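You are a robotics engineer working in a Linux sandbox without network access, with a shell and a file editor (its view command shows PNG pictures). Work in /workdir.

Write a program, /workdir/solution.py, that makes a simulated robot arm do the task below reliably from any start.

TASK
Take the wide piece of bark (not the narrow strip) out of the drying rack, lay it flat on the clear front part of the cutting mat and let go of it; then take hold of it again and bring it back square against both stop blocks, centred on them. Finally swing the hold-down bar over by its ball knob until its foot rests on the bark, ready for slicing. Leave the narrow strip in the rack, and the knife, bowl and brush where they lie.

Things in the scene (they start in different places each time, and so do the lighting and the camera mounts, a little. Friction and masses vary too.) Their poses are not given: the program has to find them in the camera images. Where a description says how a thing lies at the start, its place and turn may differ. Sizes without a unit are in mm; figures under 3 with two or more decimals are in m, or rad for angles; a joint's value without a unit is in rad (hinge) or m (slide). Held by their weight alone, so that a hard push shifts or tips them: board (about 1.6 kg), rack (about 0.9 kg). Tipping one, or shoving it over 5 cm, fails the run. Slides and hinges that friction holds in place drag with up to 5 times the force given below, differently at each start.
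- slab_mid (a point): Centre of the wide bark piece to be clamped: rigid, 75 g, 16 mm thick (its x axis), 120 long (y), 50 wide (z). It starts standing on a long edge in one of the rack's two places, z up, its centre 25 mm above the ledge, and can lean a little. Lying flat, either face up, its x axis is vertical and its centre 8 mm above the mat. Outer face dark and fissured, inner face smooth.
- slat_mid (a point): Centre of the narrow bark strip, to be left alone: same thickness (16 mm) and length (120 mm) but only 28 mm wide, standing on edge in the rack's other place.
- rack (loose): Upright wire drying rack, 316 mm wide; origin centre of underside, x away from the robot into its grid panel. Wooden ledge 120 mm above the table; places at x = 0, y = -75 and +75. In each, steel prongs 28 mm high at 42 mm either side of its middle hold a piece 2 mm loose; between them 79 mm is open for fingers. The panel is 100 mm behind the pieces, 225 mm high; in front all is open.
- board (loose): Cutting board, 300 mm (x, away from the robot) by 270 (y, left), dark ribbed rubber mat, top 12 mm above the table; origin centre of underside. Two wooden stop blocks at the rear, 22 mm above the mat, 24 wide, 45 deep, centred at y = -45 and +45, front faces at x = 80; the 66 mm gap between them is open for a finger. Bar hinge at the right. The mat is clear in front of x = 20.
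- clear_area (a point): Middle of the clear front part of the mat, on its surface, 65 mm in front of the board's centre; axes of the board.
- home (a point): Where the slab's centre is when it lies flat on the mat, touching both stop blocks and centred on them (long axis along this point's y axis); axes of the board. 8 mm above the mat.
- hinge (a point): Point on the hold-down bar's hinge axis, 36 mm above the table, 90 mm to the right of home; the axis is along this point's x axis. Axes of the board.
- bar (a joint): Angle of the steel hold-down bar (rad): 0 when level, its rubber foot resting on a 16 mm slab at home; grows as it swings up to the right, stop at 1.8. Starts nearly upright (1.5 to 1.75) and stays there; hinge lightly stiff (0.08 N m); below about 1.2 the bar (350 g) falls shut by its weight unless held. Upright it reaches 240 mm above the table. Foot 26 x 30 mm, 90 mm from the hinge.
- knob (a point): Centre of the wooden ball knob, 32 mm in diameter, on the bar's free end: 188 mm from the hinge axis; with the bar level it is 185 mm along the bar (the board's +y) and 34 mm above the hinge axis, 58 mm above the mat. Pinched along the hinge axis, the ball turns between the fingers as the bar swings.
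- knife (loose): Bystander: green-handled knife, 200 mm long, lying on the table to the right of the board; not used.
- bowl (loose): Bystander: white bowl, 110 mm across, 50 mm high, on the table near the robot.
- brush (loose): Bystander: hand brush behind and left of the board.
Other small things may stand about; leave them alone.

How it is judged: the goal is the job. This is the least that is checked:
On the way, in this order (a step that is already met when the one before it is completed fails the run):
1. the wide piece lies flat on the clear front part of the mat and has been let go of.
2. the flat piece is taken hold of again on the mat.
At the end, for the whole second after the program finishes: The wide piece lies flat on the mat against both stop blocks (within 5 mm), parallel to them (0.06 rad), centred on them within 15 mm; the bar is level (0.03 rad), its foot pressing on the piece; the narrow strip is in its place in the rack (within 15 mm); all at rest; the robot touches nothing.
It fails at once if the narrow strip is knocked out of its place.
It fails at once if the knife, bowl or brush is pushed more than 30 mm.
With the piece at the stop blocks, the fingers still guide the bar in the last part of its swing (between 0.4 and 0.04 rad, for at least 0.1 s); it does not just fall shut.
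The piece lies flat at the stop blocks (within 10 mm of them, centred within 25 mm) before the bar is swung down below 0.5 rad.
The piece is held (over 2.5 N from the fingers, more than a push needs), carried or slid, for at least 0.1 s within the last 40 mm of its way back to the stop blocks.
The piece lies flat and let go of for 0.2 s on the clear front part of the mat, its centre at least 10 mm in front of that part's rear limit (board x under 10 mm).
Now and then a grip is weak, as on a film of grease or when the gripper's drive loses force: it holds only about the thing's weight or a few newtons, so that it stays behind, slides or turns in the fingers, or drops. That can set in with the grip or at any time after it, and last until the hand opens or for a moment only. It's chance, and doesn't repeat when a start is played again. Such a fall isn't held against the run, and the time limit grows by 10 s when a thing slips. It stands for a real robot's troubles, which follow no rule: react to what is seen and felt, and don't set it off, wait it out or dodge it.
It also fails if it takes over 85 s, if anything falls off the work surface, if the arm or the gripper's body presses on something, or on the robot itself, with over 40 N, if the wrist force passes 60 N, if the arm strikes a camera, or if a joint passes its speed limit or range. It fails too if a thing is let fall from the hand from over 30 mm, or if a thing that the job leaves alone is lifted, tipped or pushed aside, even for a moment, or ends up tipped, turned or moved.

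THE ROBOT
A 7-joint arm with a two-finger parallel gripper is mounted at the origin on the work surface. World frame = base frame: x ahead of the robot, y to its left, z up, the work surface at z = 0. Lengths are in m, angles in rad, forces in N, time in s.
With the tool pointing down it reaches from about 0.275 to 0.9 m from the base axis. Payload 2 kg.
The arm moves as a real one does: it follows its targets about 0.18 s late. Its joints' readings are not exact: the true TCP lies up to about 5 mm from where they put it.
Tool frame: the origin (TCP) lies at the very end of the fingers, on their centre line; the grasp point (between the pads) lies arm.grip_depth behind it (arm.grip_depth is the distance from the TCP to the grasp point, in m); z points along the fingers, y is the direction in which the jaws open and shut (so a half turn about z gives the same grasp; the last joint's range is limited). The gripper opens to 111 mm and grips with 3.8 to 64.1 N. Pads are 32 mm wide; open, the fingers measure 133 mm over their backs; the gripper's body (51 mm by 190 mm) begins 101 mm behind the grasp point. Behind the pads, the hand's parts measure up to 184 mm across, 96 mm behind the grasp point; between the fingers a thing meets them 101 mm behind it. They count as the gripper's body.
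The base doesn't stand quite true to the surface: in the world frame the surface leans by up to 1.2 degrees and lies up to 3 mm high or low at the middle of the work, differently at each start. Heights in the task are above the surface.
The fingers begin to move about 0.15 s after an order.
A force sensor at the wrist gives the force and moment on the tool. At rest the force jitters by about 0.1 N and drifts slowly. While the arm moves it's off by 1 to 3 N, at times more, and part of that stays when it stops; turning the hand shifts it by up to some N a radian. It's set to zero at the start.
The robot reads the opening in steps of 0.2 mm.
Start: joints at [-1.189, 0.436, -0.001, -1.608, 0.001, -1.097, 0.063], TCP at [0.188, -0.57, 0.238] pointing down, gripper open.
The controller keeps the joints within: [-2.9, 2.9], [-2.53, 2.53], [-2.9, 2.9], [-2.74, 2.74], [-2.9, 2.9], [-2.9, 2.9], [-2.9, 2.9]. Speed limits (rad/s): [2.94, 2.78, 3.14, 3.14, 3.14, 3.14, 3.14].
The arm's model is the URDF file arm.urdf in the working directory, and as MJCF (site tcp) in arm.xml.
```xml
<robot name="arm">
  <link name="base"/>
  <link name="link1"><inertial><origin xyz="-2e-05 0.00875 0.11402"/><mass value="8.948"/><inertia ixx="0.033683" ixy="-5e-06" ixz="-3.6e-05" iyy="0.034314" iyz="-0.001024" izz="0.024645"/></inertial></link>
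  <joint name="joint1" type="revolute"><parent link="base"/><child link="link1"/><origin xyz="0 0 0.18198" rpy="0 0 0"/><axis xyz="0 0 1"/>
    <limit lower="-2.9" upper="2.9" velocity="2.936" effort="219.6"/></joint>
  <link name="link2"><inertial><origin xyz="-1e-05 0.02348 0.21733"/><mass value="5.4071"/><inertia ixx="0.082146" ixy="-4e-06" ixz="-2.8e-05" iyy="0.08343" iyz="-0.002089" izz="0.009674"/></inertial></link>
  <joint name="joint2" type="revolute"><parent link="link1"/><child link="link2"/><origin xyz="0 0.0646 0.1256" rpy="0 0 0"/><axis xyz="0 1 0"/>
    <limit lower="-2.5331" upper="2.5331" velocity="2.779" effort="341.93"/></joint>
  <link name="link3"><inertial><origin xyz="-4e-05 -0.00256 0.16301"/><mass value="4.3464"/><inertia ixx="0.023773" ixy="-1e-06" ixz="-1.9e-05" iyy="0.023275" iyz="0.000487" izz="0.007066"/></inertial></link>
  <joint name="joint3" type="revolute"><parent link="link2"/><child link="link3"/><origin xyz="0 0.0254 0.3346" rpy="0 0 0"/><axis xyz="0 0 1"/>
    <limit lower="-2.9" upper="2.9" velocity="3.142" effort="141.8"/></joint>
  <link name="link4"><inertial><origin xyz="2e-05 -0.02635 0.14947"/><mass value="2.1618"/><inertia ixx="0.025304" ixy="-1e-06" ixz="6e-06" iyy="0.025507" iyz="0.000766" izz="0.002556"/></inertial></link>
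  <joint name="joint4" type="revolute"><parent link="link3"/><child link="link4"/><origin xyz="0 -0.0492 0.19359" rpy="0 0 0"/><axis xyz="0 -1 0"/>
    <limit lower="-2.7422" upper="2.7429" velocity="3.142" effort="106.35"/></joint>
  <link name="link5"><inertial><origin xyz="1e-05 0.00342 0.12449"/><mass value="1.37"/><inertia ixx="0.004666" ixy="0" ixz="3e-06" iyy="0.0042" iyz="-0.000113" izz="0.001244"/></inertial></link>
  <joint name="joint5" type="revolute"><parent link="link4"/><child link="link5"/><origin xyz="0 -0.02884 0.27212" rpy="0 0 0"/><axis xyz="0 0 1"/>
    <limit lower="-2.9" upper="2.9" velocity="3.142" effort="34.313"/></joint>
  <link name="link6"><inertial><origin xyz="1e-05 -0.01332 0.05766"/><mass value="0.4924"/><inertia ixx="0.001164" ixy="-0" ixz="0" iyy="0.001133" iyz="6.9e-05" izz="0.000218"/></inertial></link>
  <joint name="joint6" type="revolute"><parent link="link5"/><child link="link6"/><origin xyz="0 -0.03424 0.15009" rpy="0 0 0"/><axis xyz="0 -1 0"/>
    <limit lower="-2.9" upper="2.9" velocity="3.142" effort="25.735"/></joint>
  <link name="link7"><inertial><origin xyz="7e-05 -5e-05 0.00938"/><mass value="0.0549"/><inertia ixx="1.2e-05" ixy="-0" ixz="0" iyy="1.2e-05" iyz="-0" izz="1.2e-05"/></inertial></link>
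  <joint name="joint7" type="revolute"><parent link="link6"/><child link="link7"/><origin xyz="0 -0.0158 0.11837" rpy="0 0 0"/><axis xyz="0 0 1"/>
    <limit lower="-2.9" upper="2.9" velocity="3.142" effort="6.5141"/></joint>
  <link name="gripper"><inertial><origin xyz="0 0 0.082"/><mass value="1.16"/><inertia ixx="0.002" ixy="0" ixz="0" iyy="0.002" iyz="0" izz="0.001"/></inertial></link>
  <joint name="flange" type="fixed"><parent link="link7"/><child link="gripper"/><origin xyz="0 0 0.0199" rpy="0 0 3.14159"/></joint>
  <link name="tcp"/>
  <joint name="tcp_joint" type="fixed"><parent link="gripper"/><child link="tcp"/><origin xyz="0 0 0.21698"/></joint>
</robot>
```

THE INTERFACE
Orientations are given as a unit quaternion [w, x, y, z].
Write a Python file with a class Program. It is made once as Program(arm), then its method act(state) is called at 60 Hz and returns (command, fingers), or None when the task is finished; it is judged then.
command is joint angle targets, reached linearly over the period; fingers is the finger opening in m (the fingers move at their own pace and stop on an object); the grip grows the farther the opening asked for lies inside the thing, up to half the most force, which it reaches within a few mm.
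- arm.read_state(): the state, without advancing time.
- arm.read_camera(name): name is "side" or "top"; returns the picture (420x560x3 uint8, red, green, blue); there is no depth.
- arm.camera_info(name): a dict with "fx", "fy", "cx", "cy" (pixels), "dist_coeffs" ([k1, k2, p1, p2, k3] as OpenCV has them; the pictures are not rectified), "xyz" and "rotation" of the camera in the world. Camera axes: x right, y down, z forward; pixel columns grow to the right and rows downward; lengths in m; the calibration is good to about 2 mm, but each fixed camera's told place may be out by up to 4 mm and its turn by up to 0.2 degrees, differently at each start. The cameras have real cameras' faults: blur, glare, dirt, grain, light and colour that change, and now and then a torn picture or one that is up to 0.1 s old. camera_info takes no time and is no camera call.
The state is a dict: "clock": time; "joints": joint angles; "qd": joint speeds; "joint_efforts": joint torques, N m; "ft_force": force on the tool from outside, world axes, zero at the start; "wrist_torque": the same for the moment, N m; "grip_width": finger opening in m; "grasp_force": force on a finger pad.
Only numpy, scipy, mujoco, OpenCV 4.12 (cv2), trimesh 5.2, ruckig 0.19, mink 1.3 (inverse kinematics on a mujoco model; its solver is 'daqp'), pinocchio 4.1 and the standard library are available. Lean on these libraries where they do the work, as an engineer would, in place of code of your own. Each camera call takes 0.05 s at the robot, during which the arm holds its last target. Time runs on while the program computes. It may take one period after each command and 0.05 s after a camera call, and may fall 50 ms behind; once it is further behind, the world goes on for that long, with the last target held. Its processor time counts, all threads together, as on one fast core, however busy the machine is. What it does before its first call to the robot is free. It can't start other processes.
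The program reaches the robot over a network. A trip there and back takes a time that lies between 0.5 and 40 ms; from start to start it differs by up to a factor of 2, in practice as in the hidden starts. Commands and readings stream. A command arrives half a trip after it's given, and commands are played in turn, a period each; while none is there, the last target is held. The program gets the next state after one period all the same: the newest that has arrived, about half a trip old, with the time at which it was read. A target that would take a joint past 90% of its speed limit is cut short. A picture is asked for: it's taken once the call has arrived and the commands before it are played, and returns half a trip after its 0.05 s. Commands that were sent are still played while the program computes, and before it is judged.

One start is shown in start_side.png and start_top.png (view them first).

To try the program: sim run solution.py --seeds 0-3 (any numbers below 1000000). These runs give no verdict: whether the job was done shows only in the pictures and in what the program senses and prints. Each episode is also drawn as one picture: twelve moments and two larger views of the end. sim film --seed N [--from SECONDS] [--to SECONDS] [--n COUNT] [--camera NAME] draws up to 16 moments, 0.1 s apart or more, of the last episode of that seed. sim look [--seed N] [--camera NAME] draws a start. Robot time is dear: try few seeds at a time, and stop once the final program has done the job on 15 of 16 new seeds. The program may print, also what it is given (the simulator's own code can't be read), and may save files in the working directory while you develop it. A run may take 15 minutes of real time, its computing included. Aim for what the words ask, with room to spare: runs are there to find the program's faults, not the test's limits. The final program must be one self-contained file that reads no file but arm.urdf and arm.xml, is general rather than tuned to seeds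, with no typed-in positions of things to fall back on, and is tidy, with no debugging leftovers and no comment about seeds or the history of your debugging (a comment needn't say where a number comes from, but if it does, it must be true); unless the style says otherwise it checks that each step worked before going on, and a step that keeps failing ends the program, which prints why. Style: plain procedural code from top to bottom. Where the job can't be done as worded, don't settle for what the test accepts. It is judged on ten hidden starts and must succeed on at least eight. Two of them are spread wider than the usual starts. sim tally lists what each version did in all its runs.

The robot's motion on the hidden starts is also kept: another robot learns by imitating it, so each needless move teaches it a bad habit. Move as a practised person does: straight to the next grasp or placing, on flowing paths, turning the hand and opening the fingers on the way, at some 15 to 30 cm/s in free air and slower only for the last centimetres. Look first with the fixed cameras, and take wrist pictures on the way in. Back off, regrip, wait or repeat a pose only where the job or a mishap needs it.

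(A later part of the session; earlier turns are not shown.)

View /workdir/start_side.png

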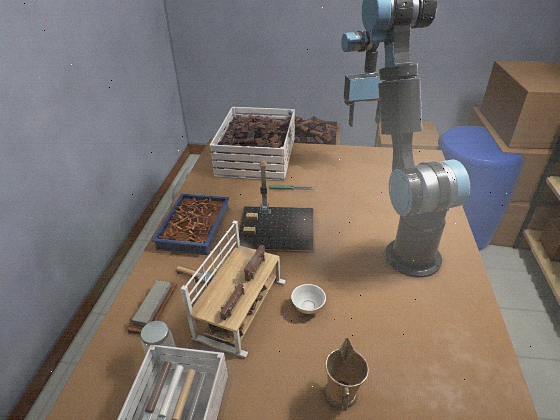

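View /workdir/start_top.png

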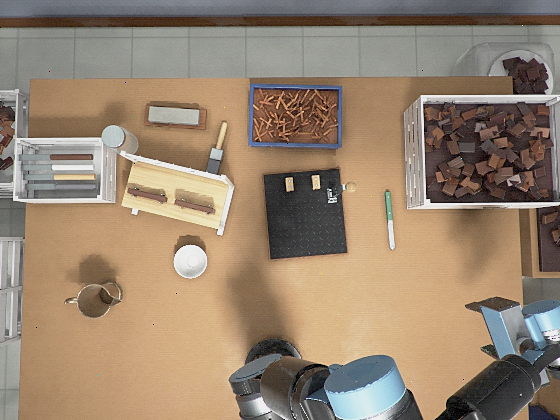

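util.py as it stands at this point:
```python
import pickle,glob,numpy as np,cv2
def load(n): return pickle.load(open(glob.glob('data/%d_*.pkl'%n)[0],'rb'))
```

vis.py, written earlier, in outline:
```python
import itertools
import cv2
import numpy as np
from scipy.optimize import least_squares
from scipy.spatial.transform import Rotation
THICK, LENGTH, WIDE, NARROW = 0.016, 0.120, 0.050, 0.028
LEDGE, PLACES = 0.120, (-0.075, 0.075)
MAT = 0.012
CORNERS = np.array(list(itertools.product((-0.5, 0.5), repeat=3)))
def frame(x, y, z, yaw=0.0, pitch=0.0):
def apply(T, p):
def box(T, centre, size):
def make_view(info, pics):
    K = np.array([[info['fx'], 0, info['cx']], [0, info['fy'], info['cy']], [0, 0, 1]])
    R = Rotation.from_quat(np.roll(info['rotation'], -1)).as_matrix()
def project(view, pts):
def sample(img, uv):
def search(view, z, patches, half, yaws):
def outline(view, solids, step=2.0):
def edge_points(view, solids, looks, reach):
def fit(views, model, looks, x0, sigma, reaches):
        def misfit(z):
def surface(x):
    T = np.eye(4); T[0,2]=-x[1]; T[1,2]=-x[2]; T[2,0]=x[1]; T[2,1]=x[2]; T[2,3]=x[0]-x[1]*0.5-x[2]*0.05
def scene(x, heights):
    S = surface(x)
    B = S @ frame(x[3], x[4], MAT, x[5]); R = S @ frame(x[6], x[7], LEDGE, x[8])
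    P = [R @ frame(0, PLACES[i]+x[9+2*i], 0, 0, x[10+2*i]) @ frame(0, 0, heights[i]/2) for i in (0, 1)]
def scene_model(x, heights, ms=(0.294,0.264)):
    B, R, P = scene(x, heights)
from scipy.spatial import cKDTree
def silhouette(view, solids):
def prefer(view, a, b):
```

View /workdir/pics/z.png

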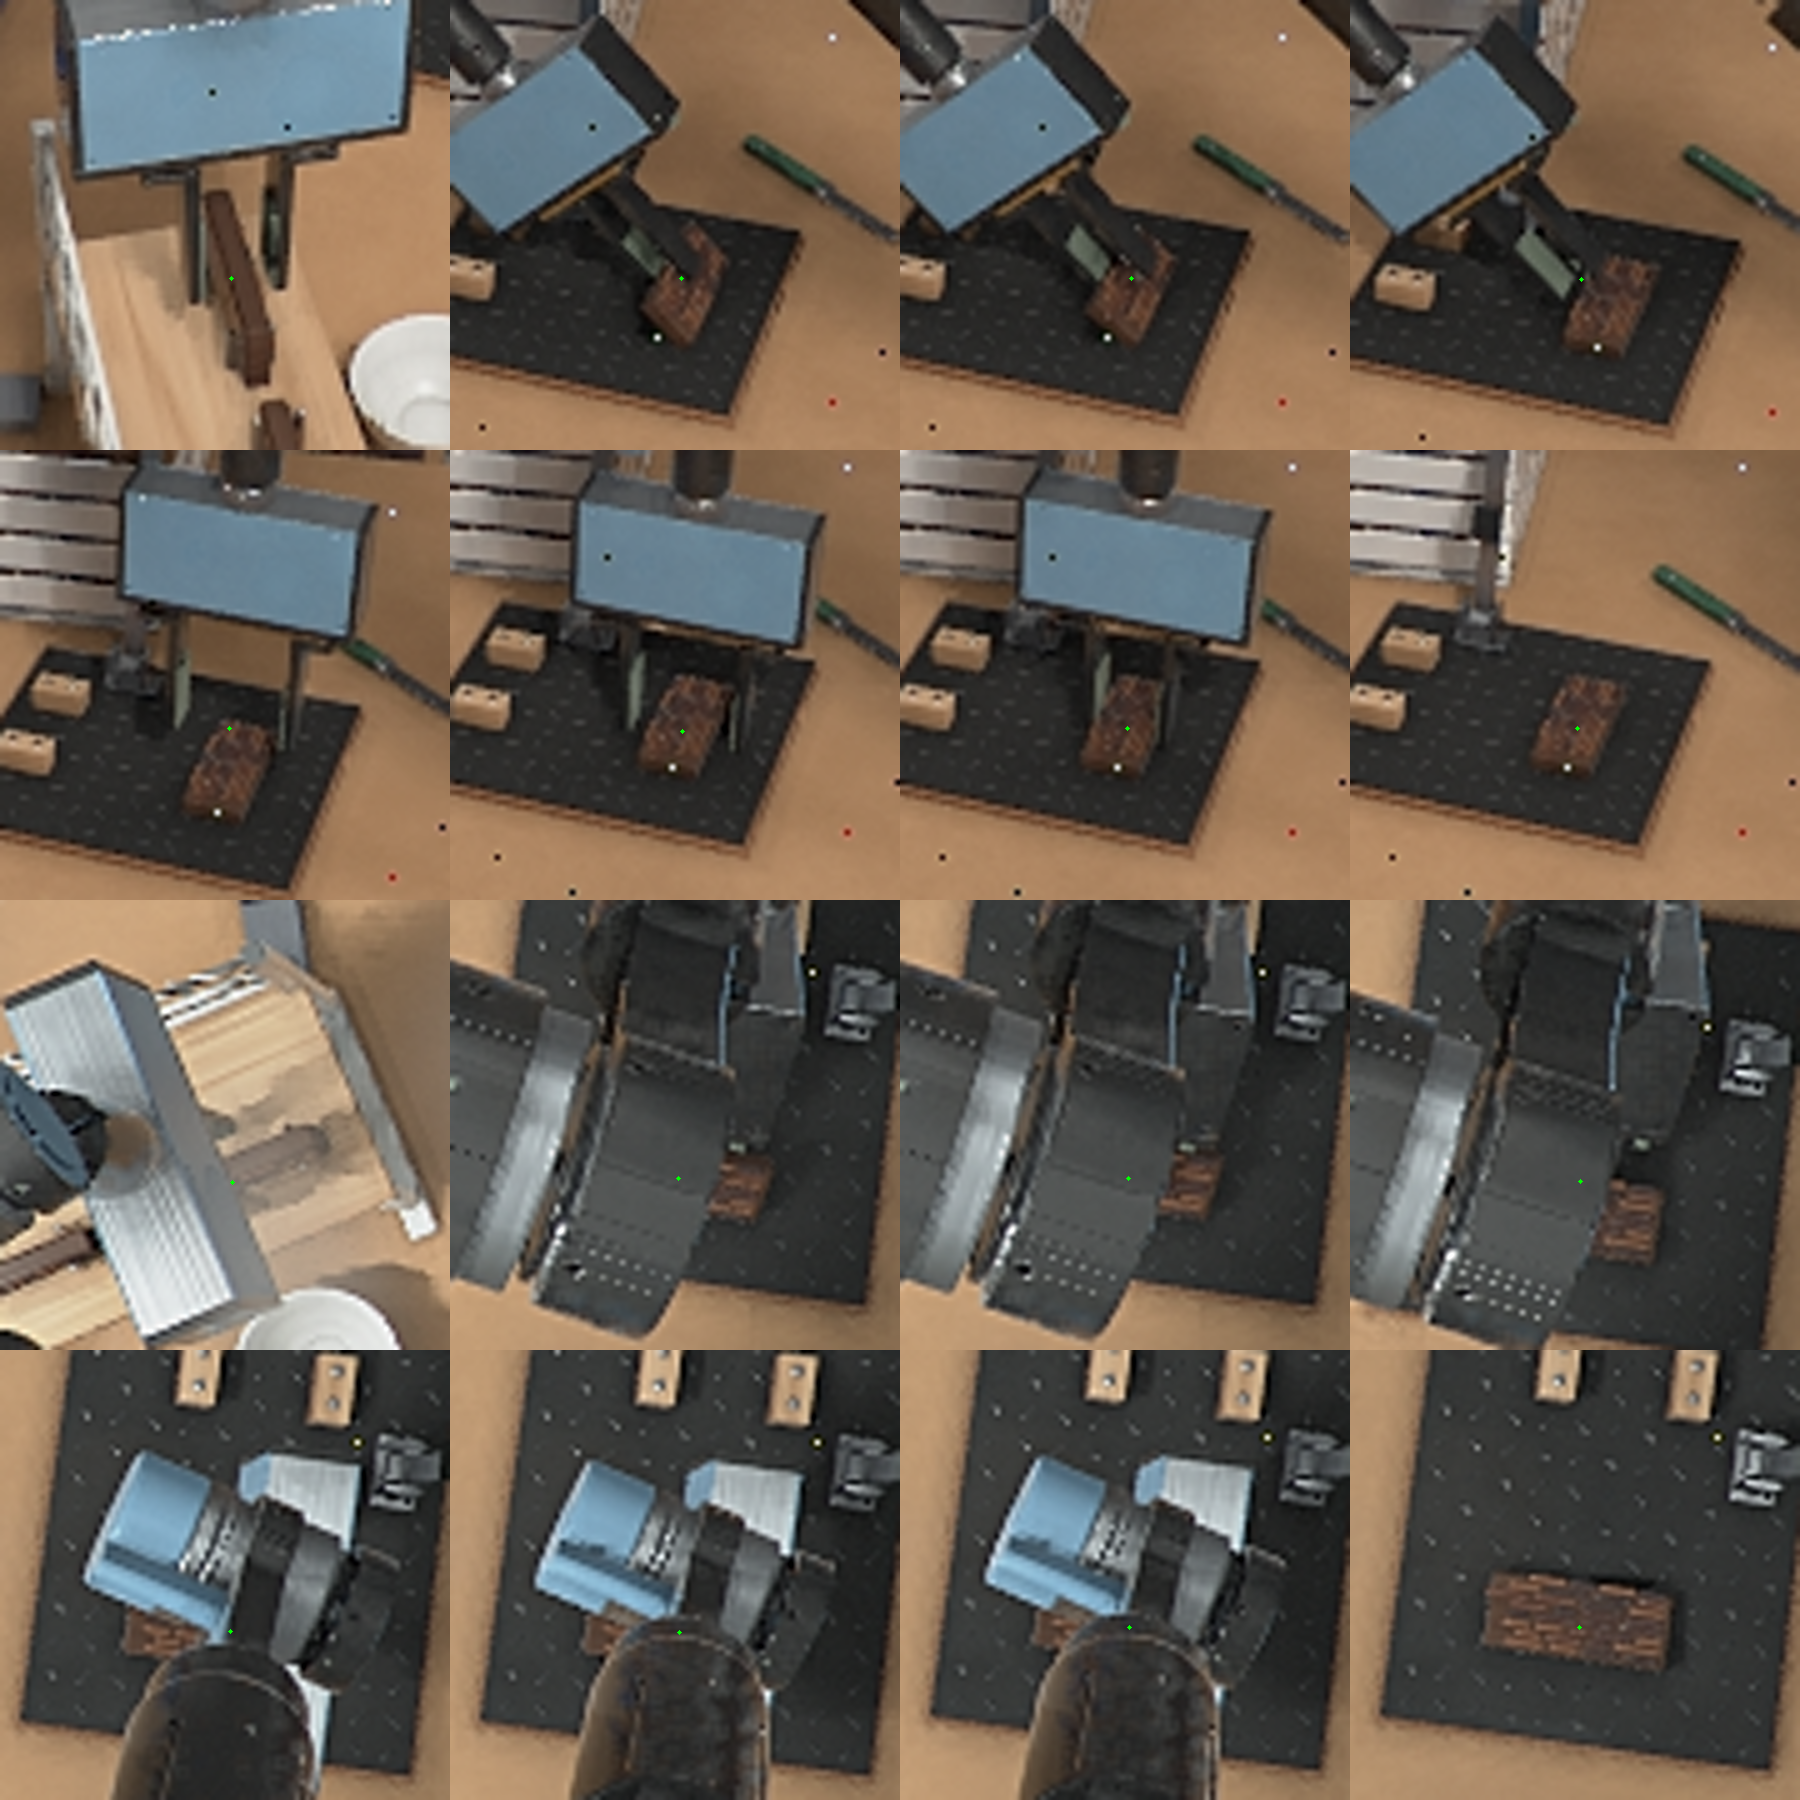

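```bash
cd /workdir; sim tally | tail -3; cat > t3.py <<'E'
from util import *; from vis import *
L=pickle.load(open('exp.pkl','rb')); S=[l for l in L if 'snap' in l]
def hm(v):
    l=np.log(cv2.GaussianBlur(v['rgb'],(0,0),.8)+10); h=l@np.float32([1,-2,1]); h-=np.median(h[170:330,130:380]); return np.clip(h*500+100,0,255)[100:380,80:400]
ims=[hm(make_view(s[c+'_info'],s[c])) for s,c in((S[4],'side'),(S[6],'side'),(S[7],'top'))]
for i,c in((5,'side'),(1,'side'),(9,'top'),(12,'top'),(13,'top'),(10,'side')):
    d=load(i); ims.append(hm(make_view(d[c+'_info'],d[c][:3])))
cv2.imwrite('pics/z.png',cv2.resize(np.vstack([np.hstack(ims[k*3:k*3+3]) for k in range(3)]).astype(np.uint8),None,fx=1.7,fy=1.7))
E
python t3.py
```

View /workdir/pics/z.png

```text
version 2, probe.py: 15 runs, on seeds 1-15; peak wrist force 0 N, highest fall 0 mm, largest shift of a thing to be left alone 0 mm
version 3, exp.py: 1 runs, on seeds 0; peak wrist force 50 N, highest fall 0 mm, largest shift of a thing to be left alone 0 mm
The program as it stands hasn't run.
```

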